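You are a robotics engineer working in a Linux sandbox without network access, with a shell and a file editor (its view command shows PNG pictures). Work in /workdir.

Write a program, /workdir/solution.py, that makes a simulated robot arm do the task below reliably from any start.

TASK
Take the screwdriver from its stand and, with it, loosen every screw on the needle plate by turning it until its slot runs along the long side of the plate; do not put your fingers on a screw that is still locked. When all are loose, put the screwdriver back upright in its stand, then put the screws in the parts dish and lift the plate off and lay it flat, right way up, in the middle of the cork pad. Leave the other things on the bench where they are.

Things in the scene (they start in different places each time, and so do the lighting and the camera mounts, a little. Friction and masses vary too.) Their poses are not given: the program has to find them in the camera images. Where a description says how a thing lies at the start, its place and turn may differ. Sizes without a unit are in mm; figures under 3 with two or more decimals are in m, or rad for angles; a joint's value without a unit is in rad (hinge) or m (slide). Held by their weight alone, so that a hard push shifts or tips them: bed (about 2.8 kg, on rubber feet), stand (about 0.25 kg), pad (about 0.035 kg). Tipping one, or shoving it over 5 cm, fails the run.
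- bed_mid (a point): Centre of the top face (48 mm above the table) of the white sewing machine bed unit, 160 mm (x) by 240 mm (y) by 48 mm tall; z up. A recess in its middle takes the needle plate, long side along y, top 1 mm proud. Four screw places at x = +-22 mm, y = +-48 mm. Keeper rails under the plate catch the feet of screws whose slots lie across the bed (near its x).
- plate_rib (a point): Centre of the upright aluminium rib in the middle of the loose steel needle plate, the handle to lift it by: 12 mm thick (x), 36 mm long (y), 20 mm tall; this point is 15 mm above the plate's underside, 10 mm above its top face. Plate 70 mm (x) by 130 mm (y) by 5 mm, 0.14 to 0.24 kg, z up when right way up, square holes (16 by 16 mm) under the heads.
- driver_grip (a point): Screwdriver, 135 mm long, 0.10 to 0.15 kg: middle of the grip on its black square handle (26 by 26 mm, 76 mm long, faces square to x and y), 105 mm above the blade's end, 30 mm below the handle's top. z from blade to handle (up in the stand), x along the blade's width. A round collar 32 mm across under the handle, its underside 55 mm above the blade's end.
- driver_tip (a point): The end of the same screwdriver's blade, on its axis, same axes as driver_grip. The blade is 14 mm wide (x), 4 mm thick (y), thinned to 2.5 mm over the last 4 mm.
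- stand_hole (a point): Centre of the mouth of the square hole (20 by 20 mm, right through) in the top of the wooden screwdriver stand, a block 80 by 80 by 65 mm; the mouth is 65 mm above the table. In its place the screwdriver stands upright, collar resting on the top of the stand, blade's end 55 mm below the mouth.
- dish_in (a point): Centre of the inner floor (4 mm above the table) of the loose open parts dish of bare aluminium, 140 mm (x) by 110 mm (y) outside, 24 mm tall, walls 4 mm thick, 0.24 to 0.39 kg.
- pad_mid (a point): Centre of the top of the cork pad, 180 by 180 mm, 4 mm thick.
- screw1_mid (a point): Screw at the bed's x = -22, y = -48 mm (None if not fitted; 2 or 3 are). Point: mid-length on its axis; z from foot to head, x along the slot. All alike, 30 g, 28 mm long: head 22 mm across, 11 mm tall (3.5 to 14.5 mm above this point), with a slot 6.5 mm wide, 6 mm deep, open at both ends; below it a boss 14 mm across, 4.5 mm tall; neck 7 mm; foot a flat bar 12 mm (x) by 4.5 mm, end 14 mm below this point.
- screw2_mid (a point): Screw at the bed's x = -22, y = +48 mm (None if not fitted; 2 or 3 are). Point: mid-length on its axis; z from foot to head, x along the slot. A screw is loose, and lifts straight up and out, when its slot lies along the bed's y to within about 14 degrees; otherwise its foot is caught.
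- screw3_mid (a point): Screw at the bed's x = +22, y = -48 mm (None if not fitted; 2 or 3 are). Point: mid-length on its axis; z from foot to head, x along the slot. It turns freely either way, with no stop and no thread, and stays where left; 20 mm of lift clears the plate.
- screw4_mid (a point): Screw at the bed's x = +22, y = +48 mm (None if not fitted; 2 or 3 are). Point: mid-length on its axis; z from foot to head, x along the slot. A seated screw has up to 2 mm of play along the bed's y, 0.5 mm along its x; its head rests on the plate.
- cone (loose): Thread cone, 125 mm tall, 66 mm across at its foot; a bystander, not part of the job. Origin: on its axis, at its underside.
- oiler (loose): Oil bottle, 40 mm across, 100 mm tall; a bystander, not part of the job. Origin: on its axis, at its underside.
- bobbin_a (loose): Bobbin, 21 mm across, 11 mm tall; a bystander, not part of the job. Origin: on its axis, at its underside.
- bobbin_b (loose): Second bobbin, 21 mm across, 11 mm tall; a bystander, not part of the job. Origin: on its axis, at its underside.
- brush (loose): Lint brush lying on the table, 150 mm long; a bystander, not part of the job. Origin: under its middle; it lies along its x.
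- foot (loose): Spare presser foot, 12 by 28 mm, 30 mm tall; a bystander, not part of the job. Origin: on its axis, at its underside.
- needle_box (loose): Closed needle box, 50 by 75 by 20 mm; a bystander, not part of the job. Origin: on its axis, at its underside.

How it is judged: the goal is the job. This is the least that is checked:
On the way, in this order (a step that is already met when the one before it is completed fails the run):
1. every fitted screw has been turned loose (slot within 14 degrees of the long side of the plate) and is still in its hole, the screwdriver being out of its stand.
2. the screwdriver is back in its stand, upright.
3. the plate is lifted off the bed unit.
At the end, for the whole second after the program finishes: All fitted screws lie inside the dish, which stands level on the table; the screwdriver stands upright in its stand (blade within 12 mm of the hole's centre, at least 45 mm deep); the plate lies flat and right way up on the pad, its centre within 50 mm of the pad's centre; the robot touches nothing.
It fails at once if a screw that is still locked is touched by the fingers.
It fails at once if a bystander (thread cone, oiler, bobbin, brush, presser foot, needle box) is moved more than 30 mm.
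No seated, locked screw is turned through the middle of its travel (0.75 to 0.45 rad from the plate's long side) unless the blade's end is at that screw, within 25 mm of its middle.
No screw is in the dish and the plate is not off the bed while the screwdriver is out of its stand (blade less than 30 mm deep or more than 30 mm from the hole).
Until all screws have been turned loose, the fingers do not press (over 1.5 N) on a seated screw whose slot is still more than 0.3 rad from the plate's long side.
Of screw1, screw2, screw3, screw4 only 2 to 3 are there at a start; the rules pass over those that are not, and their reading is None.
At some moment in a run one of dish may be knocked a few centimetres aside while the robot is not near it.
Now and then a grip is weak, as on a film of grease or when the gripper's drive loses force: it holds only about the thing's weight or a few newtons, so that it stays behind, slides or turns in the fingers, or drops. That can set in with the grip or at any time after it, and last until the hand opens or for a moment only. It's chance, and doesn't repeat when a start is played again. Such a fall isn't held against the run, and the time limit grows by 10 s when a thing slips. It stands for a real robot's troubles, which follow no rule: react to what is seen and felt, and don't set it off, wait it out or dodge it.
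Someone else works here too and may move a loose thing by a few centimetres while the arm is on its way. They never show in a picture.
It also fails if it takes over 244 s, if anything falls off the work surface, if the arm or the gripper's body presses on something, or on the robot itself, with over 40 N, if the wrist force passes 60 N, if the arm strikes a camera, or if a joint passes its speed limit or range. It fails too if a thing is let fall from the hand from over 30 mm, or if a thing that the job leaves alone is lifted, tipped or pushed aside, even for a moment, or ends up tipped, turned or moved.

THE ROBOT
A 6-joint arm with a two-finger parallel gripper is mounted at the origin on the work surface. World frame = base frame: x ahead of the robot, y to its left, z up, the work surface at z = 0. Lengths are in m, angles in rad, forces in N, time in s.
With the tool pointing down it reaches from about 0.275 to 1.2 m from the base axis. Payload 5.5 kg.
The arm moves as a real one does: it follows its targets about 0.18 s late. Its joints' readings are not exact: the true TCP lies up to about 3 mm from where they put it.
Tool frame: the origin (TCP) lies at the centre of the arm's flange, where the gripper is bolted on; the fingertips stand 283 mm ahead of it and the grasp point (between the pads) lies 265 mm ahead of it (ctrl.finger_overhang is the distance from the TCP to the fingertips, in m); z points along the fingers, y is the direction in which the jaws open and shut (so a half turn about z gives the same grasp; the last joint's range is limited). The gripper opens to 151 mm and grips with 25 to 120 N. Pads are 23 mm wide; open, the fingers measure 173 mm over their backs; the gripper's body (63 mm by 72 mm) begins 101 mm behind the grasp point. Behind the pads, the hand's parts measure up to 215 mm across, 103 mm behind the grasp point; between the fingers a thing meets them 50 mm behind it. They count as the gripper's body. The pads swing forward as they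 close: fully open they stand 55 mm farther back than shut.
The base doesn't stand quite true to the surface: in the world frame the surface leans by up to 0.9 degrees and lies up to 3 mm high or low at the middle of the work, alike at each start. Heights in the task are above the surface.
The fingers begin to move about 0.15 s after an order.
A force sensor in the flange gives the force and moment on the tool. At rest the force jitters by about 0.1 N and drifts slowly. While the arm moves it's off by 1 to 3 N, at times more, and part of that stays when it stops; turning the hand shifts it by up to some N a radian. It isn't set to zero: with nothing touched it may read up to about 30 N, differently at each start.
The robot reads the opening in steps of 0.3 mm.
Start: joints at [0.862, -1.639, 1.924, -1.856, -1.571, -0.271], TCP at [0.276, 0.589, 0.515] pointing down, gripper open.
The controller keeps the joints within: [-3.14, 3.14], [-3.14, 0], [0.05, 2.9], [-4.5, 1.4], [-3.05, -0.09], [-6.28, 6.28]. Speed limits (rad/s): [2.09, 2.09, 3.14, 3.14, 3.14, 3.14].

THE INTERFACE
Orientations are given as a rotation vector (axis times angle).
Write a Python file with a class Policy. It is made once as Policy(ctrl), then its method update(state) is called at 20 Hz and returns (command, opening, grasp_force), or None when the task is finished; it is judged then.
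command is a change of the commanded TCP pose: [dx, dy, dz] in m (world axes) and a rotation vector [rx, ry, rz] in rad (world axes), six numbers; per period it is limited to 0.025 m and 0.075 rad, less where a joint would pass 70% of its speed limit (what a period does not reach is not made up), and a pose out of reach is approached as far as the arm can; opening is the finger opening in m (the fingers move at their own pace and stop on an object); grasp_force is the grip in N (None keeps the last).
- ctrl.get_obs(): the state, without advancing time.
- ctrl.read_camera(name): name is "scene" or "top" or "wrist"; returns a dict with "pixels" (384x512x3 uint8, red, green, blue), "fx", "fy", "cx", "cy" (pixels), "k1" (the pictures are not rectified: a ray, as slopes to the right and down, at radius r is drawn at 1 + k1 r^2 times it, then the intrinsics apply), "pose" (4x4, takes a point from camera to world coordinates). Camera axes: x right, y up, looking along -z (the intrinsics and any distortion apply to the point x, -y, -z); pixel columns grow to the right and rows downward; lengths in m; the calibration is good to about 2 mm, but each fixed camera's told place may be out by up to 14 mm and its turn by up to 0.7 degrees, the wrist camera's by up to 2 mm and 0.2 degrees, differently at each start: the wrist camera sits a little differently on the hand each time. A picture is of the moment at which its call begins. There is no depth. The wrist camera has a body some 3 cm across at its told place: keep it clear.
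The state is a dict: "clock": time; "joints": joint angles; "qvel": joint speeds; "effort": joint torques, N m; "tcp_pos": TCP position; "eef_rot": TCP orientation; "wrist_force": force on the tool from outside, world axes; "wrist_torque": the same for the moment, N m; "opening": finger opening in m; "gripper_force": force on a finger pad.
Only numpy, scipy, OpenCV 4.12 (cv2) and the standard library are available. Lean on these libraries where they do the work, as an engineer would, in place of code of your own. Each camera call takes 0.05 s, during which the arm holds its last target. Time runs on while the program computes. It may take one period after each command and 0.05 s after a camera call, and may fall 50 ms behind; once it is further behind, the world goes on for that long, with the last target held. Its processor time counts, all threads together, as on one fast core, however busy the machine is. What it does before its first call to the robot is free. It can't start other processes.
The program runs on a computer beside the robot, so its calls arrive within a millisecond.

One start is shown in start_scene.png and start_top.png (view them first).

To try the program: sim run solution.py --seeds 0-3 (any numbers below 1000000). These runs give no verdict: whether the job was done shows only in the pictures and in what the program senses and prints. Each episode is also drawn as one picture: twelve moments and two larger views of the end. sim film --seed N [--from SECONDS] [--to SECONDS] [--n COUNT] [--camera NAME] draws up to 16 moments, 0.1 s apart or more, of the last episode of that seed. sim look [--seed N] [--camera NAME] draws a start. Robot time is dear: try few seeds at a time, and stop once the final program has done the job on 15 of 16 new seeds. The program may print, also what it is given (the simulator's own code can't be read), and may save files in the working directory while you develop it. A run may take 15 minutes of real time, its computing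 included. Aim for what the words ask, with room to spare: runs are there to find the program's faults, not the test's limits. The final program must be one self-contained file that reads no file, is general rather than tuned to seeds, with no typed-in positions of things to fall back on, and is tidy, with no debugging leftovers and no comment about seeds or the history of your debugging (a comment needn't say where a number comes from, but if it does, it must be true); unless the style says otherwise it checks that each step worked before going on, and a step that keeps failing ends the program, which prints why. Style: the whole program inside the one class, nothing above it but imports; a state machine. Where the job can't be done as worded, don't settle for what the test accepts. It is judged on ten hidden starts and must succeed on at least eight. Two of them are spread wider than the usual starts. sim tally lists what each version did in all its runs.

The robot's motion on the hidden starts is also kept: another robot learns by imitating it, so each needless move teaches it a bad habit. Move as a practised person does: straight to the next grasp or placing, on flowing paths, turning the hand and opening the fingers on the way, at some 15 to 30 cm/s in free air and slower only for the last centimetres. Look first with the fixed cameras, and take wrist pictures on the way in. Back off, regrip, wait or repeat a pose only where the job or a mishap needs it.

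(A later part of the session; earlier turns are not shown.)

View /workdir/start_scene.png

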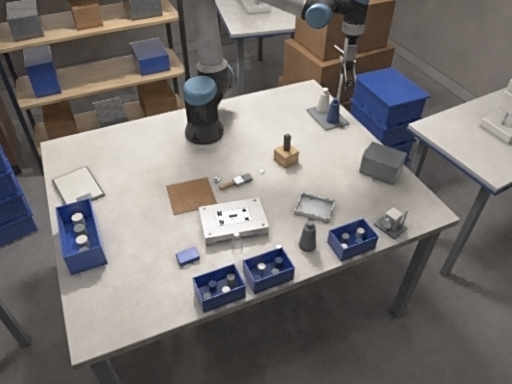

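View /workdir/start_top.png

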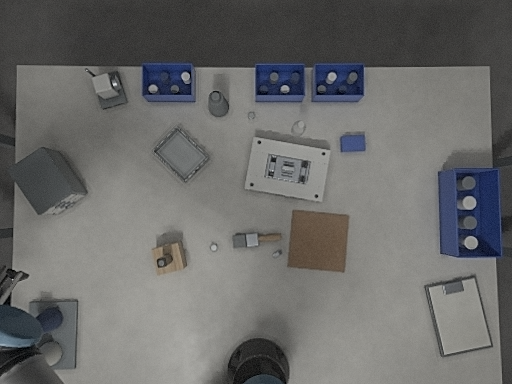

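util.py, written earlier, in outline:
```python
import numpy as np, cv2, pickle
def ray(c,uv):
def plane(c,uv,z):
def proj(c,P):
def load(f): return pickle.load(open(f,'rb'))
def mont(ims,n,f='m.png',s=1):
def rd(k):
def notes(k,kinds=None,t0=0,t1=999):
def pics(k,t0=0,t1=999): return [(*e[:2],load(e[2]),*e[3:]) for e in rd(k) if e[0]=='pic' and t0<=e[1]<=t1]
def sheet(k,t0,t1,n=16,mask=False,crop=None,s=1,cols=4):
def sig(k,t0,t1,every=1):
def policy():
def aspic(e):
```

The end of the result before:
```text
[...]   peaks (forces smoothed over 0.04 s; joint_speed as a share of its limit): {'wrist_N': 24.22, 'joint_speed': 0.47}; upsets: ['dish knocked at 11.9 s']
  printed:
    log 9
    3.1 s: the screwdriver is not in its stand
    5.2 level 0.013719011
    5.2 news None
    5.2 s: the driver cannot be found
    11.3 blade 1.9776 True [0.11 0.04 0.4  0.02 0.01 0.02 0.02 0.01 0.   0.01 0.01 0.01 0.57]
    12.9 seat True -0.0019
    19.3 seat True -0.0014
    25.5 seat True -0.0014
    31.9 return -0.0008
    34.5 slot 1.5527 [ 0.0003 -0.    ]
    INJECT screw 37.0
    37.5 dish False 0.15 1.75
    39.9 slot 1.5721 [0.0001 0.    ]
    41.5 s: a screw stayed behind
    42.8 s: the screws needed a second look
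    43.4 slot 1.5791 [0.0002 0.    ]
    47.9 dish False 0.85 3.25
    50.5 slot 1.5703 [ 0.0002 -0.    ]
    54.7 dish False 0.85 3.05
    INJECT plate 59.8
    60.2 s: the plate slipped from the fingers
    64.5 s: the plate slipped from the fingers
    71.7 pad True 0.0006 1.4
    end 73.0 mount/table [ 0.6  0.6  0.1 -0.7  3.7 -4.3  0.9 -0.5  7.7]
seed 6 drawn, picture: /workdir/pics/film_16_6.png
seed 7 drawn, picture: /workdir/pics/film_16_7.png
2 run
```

```bash
cd /workdir; python3 -c "
from util import *
notes(9,['match','refine'],0,9);sheet(9,1,8.5,15,True,cols=5,s=.8);sig(9,36.8,38.2,2)"
```

View /workdir/m.png

View /workdir/pics/film_16_7.png

View /workdir/pics/film_16_6.png

```text
0.05 match bed 0.55 [ 0.069   0.039  -0.1248]
0.05 match pad 0.93 [-0.201 -0.432  0.   ]
0.05 match stand 0.73 [-0.156  0.306  0.   ]
0.05 match dish 0.55 [ 0.033   0.303  -0.8088]
1.57 refine fingers 14 14 14 0.08 0.7
1.77 refine fingers 14 14 13 0.06 1.2
1.98 refine fingers 14 14 14 0.15 2.1
2.17 refine fingers 14 14 14 0.17 2.1
2.17 match stand 0.85 [0.003 0.003 0.   ]
2.38 match stand 0.8 [0.    0.003 0.   ]
2.58 match stand 0.82 [0.    0.003 0.   ]
2.58 refine stand 23 12 12 0.07 1.0
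2.77 match stand 0.83 [0.    0.003 0.   ]
2.77 refine stand 24 14 13 0.11 2.2
2.98 match stand 0.83 [0.    0.003 0.   ]
2.98 refine stand 24 13 13 0.11 1.8
5.17 match bed 0.55 [0. 0. 0.]
5.17 match dish 0.54 [0. 0. 0.]
5.28 match stand 0.82 [0.003 0.003 0.   ]
5.42 match stand 0.82 [0.003 0.003 0.   ]
5.62 match stand 0.81 [0.003 0.006 0.   ]
5.62 refine stand 15 13 13 0.16 1.7
5.62 match handle 0.5 [ 0.     -0.0007  0.3593]
5.62 refine handle 24 18 18 0.05 0.9
5.83 refine stand 13 11 11 0.16 1.4
5.83 refine handle 24 19 18 0.04 0.8
6.62 refine stand 14 13 13 0.27 3.2
6.62 refine handle 10 10 10 0.15 6.2
6.83 refine stand 20 18 18 0.18 3.4
6.83 refine handle 24 24 24 0.06 2.9
36.88 place_screw aim [626.5 254.  132.   82.3] err [  8.1 -51.3  19.7  -0. ] F [  1.8 -10.9   2.1] op 15.9 gf 80.6 cpu 0
36.98 place_screw aim [612.  279.5 108.6  82.3] err [ 18.1 -42.8  31.   -0. ] F [ 4.  -9.6  2.8] op 15.9 gf 80.6 cpu 42
37.12 place_screw aim [599.9 296.9  86.9  82.3] err [ 23.6 -40.7  40.4  -0. ] F [  4.3 -11.7   2.1] op 15.9 gf 80.6 cpu 0
37.27 place_screw aim [592.3 305.5  61.3  82.3] err [ 16.7 -22.6  40.8  -0. ] F [  2.2 -10.    0.8] op 27.6 gf 0.0 cpu 0
37.38 place_screw aim [592.3 308.2  52.4  82.3] err [ 5.5 -9.3 23.  -0. ] F [ 2.1 -8.5 -0.2] op 27.9 gf 0.0 cpu 39
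37.52 place_screw aim [592.3 308.5  50.1  82.3] err [ 1.8 -5.  13.  -0. ] F [ 2.  -9.9 -0.2] op 5.6 gf 0.0 cpu 1
37.62 place_screw aim [592.3 308.6  45.5  82.3] err [ 0.5 -2.1 10.5 -0. ] F [  2.2 -10.3   1. ] op 0.0 gf 0.0 cpu 0
37.73 place_screw aim [592.3 308.6  40.9  82.3] err [ 0.2 -0.7 10.2 -0. ] F [  3.3 -10.1   1.4] op 6.5 gf 0.0 cpu 0
37.83 take_screw aim [592.3 308.6  37.5  82.3] err [ 0.  -0.2  9.  -0. ] F [  2.7 -10.4   1.3] op 22.3 gf 0.0 cpu 0
37.92 take_screw aim [592.3 308.6  42.   82.3] err [-0.1  0.   0.1 -0. ] F [  2.7 -10.3   1.5] op 32.9 gf 0.0 cpu 0
38.02 take_screw aim [592.3 308.6  56.4  82.3] err [ -0.3   0.1 -16.2  -0. ] F [  2.8 -10.1   0.2] op 32.9 gf 0.0 cpu 0
38.12 take_screw aim [592.7 305.   77.7  82.3] err [ -0.9   3.6 -33.   -0. ] F [ 2.8 -9.9 -0.5] op 32.9 gf 0.0 cpu 0
```

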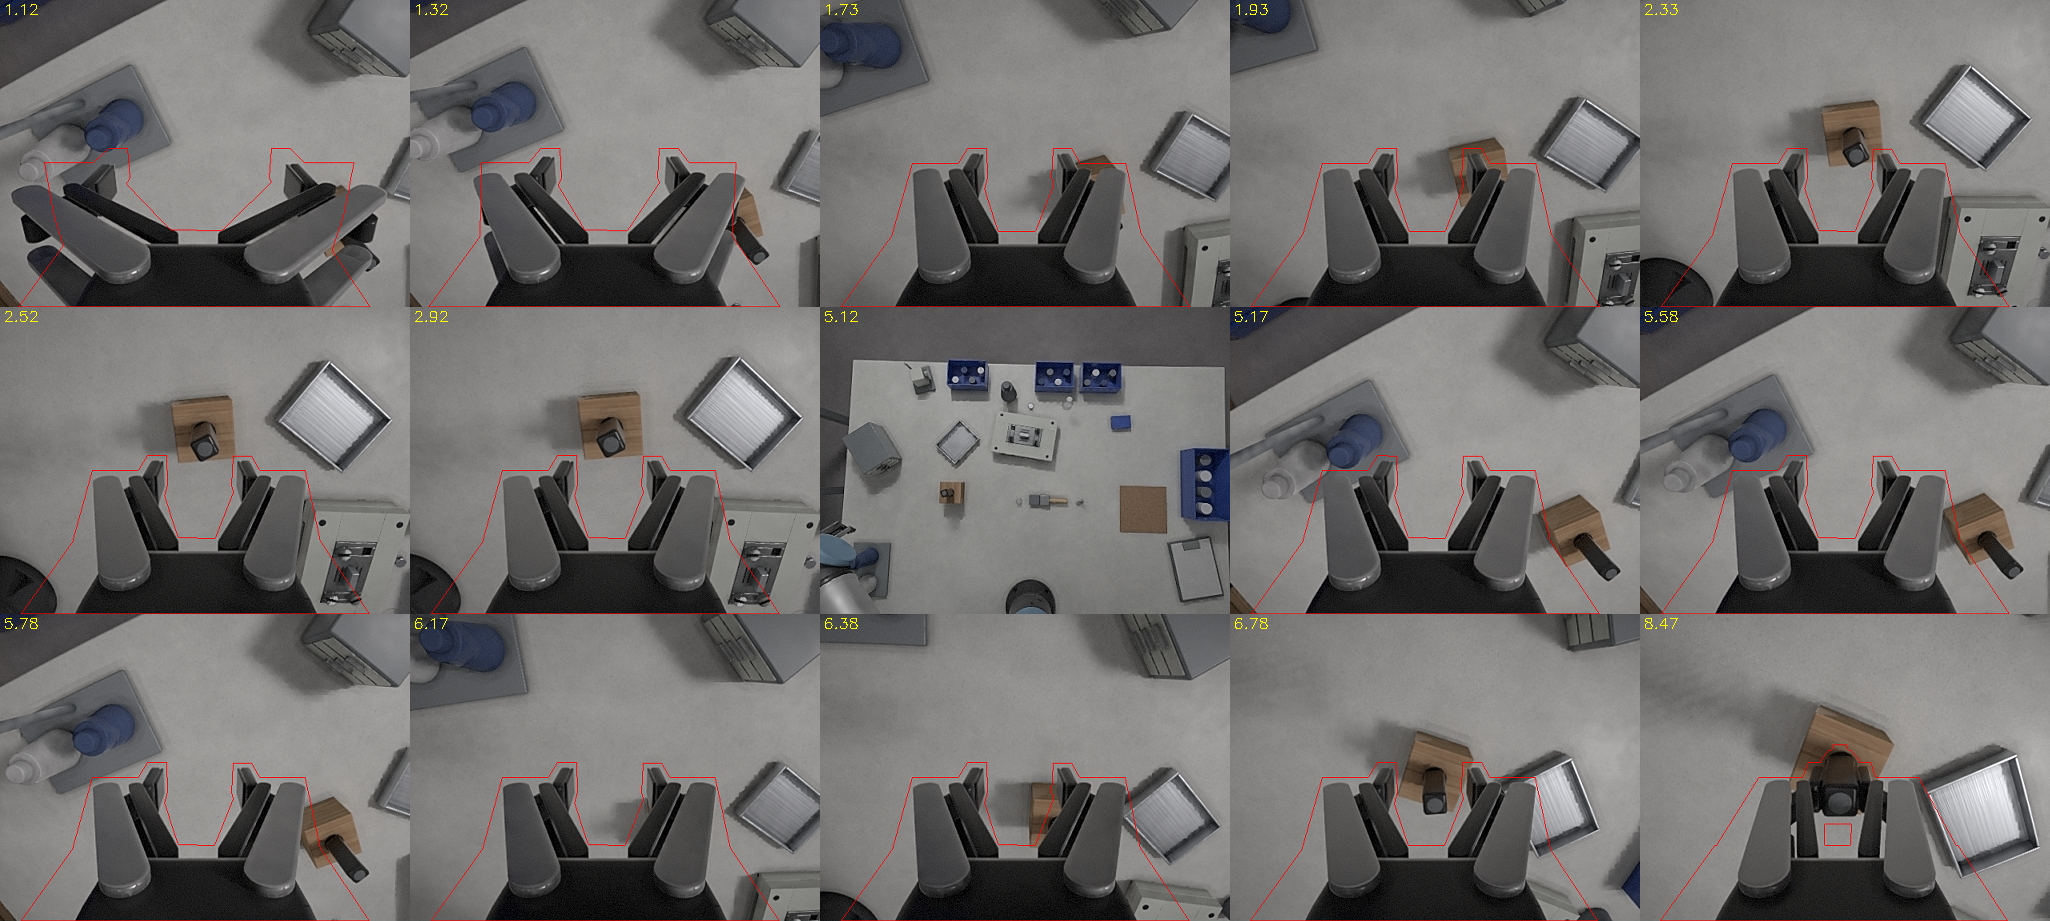

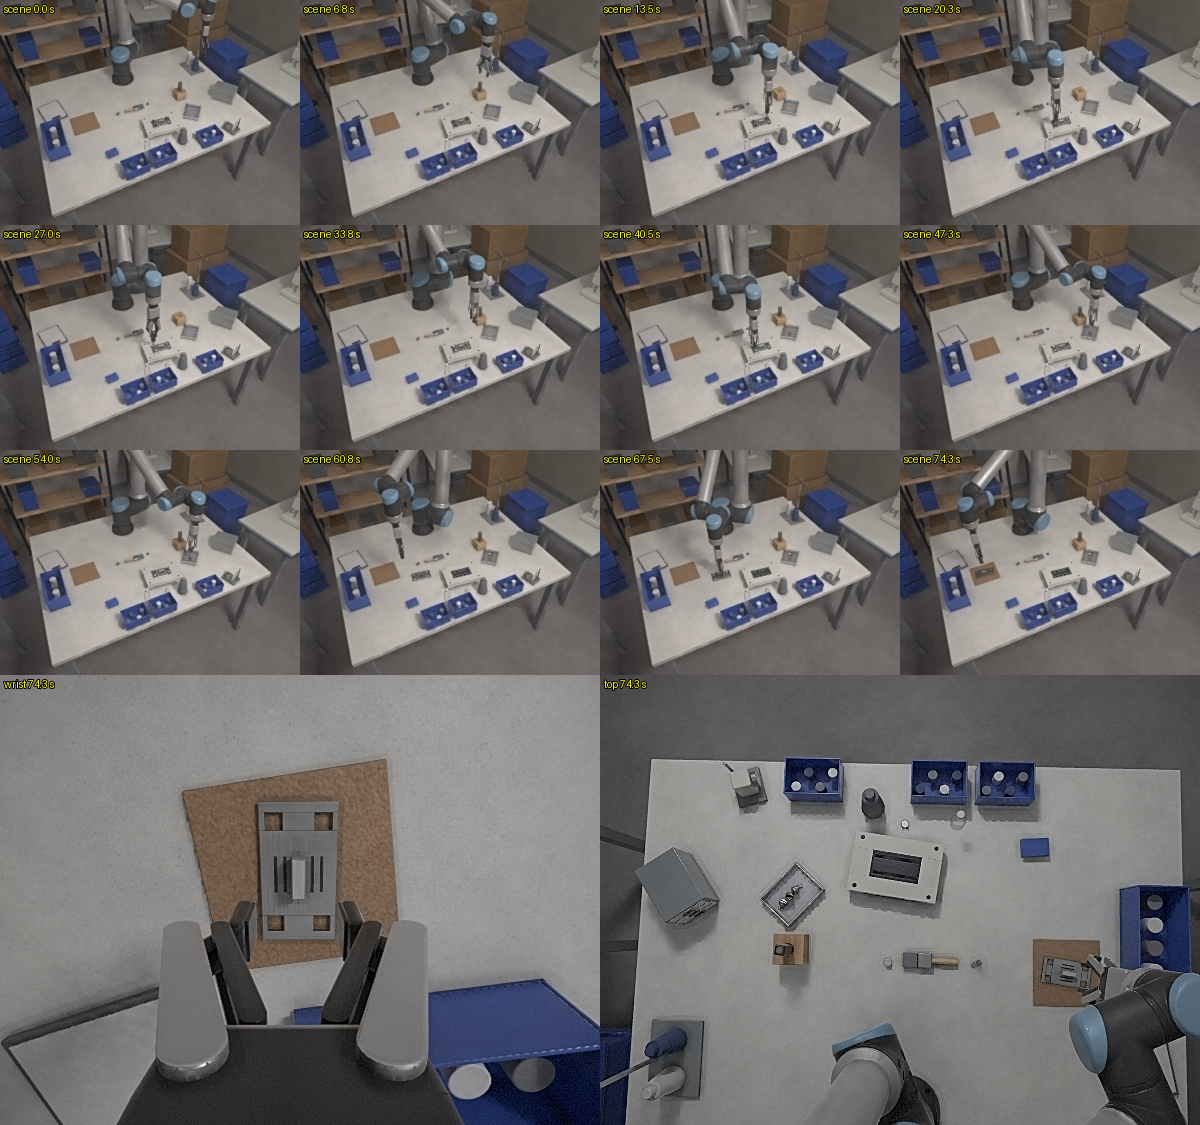

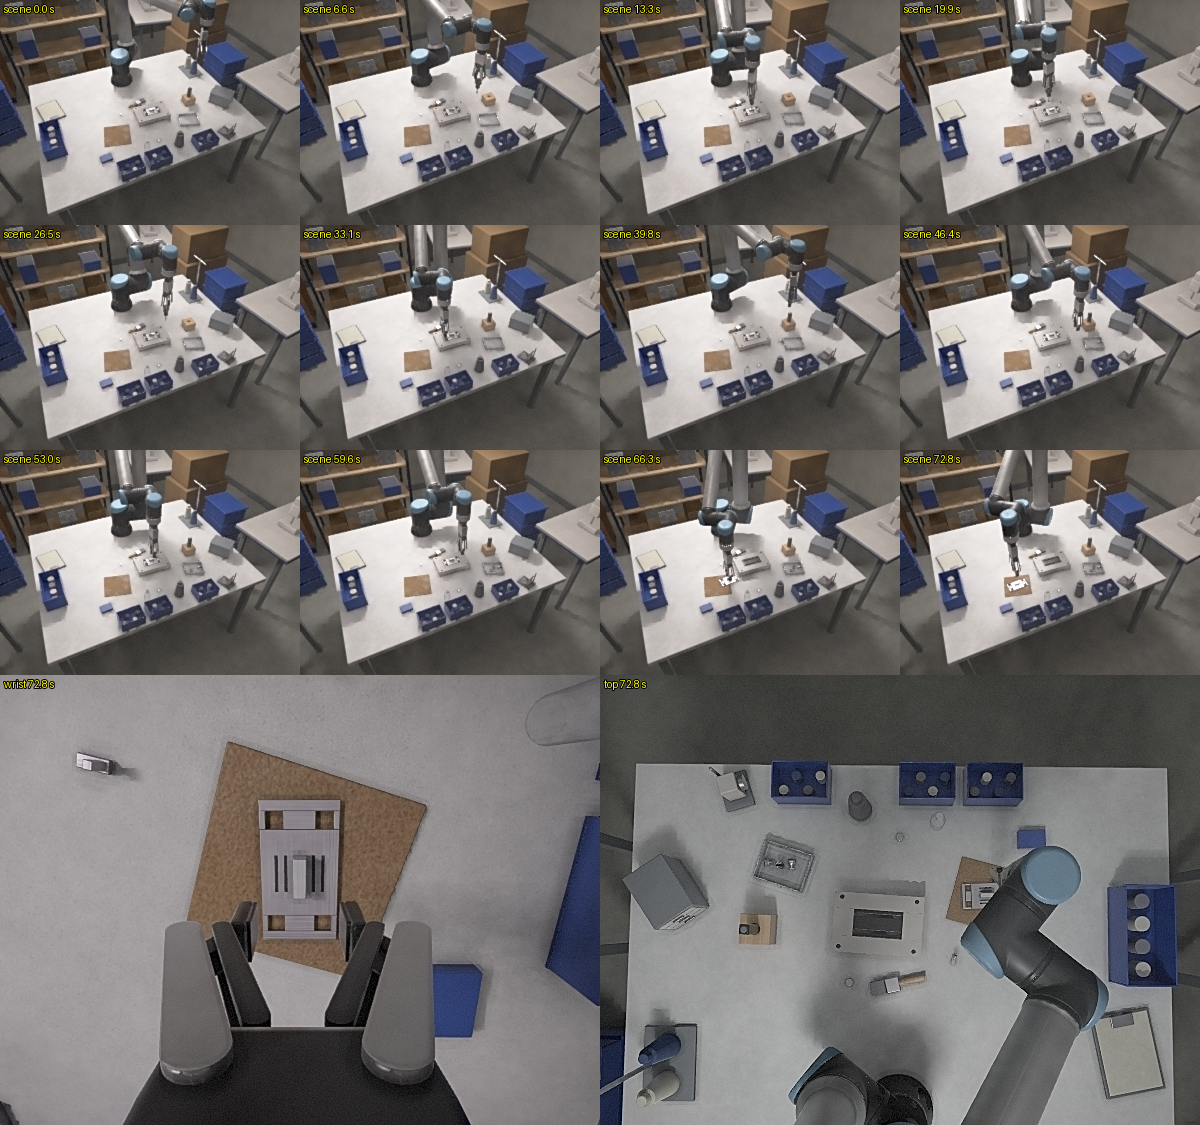

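```bash
cd /workdir; python3 -c "
from util import *
sig(9,35.3,36.8,2);print();sig(9,40.9,41.6);print();sig(9,63.8,64.7)
p=policy();ims=[];np.set_printoptions(precision=1,suppress=True,linewidth=220)
x=[e for e in rd(9) if e[0]=='obs'][-1][7];p.x=pics(9,8,9)[0][3];p.table_mid=pics(9,1,2)[0][3][9:11]
for e in pics(9,2.5,3):
  q=aspic(e);m=p.marks(q,'stand');sh,f,s,n=p.find_marks(q,'stand',m,.004);print(np.where(f,sh*1e3,np.nan))
  im=cv2.resize(q.pixels[90:220,190:320],None,fx=6,fy=6,interpolation=cv2.INTER_CUBIC)
  for (u,v),ff in zip(p.project(q,p.world('stand',m[:,:3])),f): cv2.circle(im,(int((u-189.5)*6),int((v-89.5)*6)),3,(0,255,0) if ff else (255,0,0))
  c=q.pixels[90:220,190:320]*q.gain;c=cv2.resize(((c[...,0]-c[...,2])*4+40).clip(0,255).astype(np.uint8),None,fx=6,fy=6)
mont([im,c],2)
"
```

View /workdir/m.png

```text
35.33 take_screw aim [636.3  92.1  53.3  82.3] err [-0.2  0.2  1.8 -0. ] F [  2.2 -10.8   1.7] op 32.9 gf 0.0 cpu 0
35.42 take_screw aim [636.3  92.1  53.3  82.3] err [-0.1  0.2  0.7 -0. ] F [  2.6 -10.9   1.8] op 32.9 gf 0.0 cpu 0
35.52 take_screw aim [636.3  92.1  53.3  82.3] err [-0.1  0.2  0.3 -0. ] F [  2.6 -10.5   1.6] op 32.9 gf 0.0 cpu 0
35.62 take_screw aim [636.3  92.1  53.3  82.3] err [-0.1  0.2  0.1 -0. ] F [ -1.2 -10.   10.8] op 19.1 gf 16.5 cpu 0
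35.73 take_screw aim [636.3  92.1  53.3  82.3] err [ 0.2  0.1  0.6 -0. ] F [ -4.6 -10.   15.8] op 15.9 gf 82.4 cpu 0
35.83 place_screw aim [636.3  92.1  58.1  82.3] err [ 0.2  0.1 -4.1 -0. ] F [ -4.1 -10.   15. ] op 15.9 gf 82.4 cpu 0
35.92 place_screw aim [636.3  92.1  71.3  82.3] err [ -0.2   0.2 -16.7  -0. ] F [  1.8 -10.4  -0.2] op 15.9 gf 80.5 cpu 0
36.08 place_screw aim [636.2  95.  101.5  82.3] err [ -0.1  -2.7 -37.8  -0. ] F [  2.6 -10.2  -0.5] op 15.9 gf 80.6 cpu 0
36.17 place_screw aim [635.9 110.7 130.1  82.3] err [  0.3 -16.5 -43.   -0. ] F [  2.4 -12.   -0.1] op 15.9 gf 80.6 cpu 5
36.33 place_screw aim [635.5 129.9 145.9  82.3] err [  0.9 -30.8 -41.1  -0.1] F [  2.4 -12.4  -0.3] op 15.9 gf 80.6 cpu 0
36.48 place_screw aim [634.9 162.5 154.5  82.3] err [  1.7 -45.1 -22.6  -0. ] F [  2.8 -12.6   2.4] op 15.9 gf 80.6 cpu 0
36.58 place_screw aim [634.1 196.9 154.5  82.3] err [  1.9 -50.5  -6.8  -0.1] F [  1.5 -12.1   1.8] op 15.9 gf 80.6 cpu 4
36.73 place_screw aim [633.6 223.3 149.5  82.3] err [  1.8 -56.2   2.5  -0. ] F [  2.4 -11.6   1.7] op 15.9 gf 80.6 cpu 0

40.92 take_screw aim [623.2  -3.   52.7  82.3] err [-0.1  0.2  0.3 -0. ] F [  2.5 -10.6   1.4] op 32.9 gf 0.0 cpu 0
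40.98 take_screw aim [623.2  -3.   52.7  82.3] err [-0.1  0.2  0.2 -0. ] F [  2.6 -10.6   1.1] op 26.8 gf 0.0 cpu 0
41.02 take_screw aim [623.2  -3.   52.7  82.3] err [-0.1  0.2  0.1 -0. ] F [  0.7 -10.1   9.2] op 19.1 gf 16.4 cpu 0
41.08 take_screw aim [623.2  -3.   52.7  82.3] err [ 0.3  0.   0.6 -0. ] F [-4.6 -9.2 16.3] op 16.2 gf 82.7 cpu 0
41.12 take_screw aim [623.2  -3.   52.7  82.3] err [ 0.2  0.   0.6 -0. ] F [-3.3 -9.6 14.5] op 15.9 gf 82.8 cpu 0
41.17 place_screw aim [623.2  -3.   53.9  82.3] err [ 0.2  0.  -0.6 -0. ] F [-3.5 -9.7 14.5] op 15.9 gf 82.8 cpu 0
41.23 place_screw aim [623.2  -3.   57.4  82.3] err [ 0.4 -0.  -3.7 -0. ] F [-7.9 -8.7 24.1] op 15.9 gf 44.1 cpu 0
41.27 place_screw aim [623.2  -3.   63.1  82.3] err [ 0.3  0.  -9.3 -0. ] F [ -1.6 -10.3  10.7] op 18.2 gf 12.8 cpu 0
41.33 place_screw aim [623.2  -3.   70.7  82.3] err [ -0.    0.1 -16.5  -0. ] F [  1.7 -10.5   0.6] op 18.8 gf 1.7 cpu 1
41.38 place_screw aim [623.2  -3.   79.8  82.3] err [ -0.3   0.2 -23.9  -0. ] F [  2.4 -10.7   0.1] op 18.8 gf 1.4 cpu 0
41.42 place_screw aim [623.1  -2.6  90.1  82.3] err [ -0.3  -0.1 -30.8  -0. ] F [  2.6 -10.8   0.2] op 18.8 gf 1.1 cpu 1
41.48 place_screw aim [622.8  -1.  100.9  82.3] err [  0.   -1.7 -36.6  -0. ] F [  3.3 -10.6  -0.9] op 10.0 gf 0.0 cpu 0
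41.52 check_plate aim [623.    0.6 111.3  82.3] err [ -0.2  -3.2 -40.4  -0. ] F [ 1.9 -9.8 -0.8] op 0.6 gf 0.0 cpu 0
41.58 check_plate aim [624.8  -0.1 117.7  82.3] err [ -1.9  -2.3 -38.8  -0. ] F [  1.7 -11.1  -0. ] op 0.0 gf 0.0 cpu 0

63.83 take_plate aim [ 515.2 -204.4    7.1   82.2] err [-0.1  0.2  0.3 -0. ] F [ 3.  -9.8  1.4] op 40.0 gf 0.0 cpu 0
63.88 take_plate aim [ 515.2 -204.4    7.1   82.2] err [-0.1  0.2  0.2 -0. ] F [  2.6 -10.3   1. ] op 33.5 gf 0.0 cpu 0
63.92 take_plate aim [ 515.2 -204.4    7.1   82.2] err [-0.1  0.2  0.1 -0. ] F [  2.8 -10.    1.3] op 25.6 gf 0.0 cpu 0
63.98 take_plate aim [ 515.2 -204.4    7.1   82.2] err [-0.1  0.2  0.1 -0. ] F [ 2.9 -9.9  1.1] op 17.6 gf 0.0 cpu 0
64.03 take_plate aim [ 515.2 -204.4    7.1   82.2] err [-0.   0.1  0.1 -0. ] F [-3.1 -1.7 26.1] op 10.3 gf 28.2 cpu 0
64.08 take_plate aim [ 515.2 -204.4    7.1   82.2] err [ 0.4 -0.2  0.5 -0. ] F [  3.2 -10.    6.8] op 8.8 gf 46.0 cpu 0
64.12 place_plate aim [ 515.2 -204.4    8.3   82.2] err [ 0.4 -0.2 -0.6 -0. ] F [ 2.5 -9.5  7.7] op 8.8 gf 46.2 cpu 1
64.17 place_plate aim [ 515.2 -204.4   11.6   82.2] err [ 0.4 -0.2 -3.9 -0. ] F [ 3.3 -9.8  6.4] op 8.8 gf 46.0 cpu 0
64.22 place_plate aim [ 515.2 -204.4   16.9   82.2] err [ 0.2 -0.1 -9.2 -0. ] F [  3.1 -10.4   0.3] op 8.8 gf 45.1 cpu 0
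64.28 place_plate aim [ 515.2 -204.4   24.2   82.2] err [ -0.1   0.2 -16.   -0. ] F [ 2.3 -9.7 -1.7] op 9.4 gf 39.3 cpu 0
64.33 place_plate aim [ 515.  -204.7   33.2   82.2] err [ -0.1   0.6 -23.2  -0. ] F [  2.6 -10.7  -1.6] op 11.2 gf 10.1 cpu 0
64.38 place_plate aim [ 514.  -206.3   43.5   82.2] err [  0.8   2.3 -30.2  -0. ] F [  3.5 -10.2  -1.3] op 11.5 gf 6.1 cpu 0
64.42 place_plate aim [ 512.2 -209.3   54.9   82.2] err [  2.6   5.2 -36.7  -0. ] F [ 3.6 -9.6 -1.7] op 11.5 gf 5.3 cpu 0
64.47 place_plate aim [ 509.6 -213.7   66.9   82.2] err [  5.1   9.2 -42.2  -0. ] F [ 2.7 -9.9 -0.9] op 11.5 gf 1.1 cpu 0
64.53 find_plate aim [ 506.7 -218.6   79.7   82.2] err [  7.5  13.  -47.   -0. ] F [ 2.6 -8.8 -0.2] op 1.2 gf 0.0 cpu 0
64.58 find_plate aim [ 504.9 -221.6   90.4   82.2] err [  8.3  14.1 -48.4  -0. ] F [  2.2 -10.3   0.7] op 0.0 gf 0.0 cpu 0
64.62 find_plate aim [ 504.7 -222.    97.1   82.2] err [  7.1  11.7 -44.7  -0. ] F [  1.4 -10.6   1.3] op 0.0 gf 0.0 cpu 0
64.67 find_plate aim [ 504.7 -222.   104.7   82.2] err [  5.4   8.4 -41.4  -0. ] F [  1.  -12.2   1.4] op 0.0 gf 0.0 cpu 0
[-0.2  0.1  0.3  0.2 -0.1  0.3 -0.4 -0.7 -0.8 -0.3 -0.4 -0.1  0.1 -0.3  0.3  0.3  0.  -0.   0.6  0.7  nan  1.   0.4  0.7]
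[-0.1  0.1 -0.3  0.1  0.2  0.4 -1.  -0.6 -0.6 -0.9 -0.  -0.4 -0.1  0.  -0.1 -0.   0.4 -0.   0.4  0.6  nan  0.9  0.5  0.5]
[-0.2 -0.2  0.3  0.1  0.  -0.1 -0.7 -0.7 -0.7 -0.8 -0.7 -0.9  0.1  0.1  0.2  0.2  0.1  0.4  0.5  0.5  nan  0.5  0.5  0.5]
```

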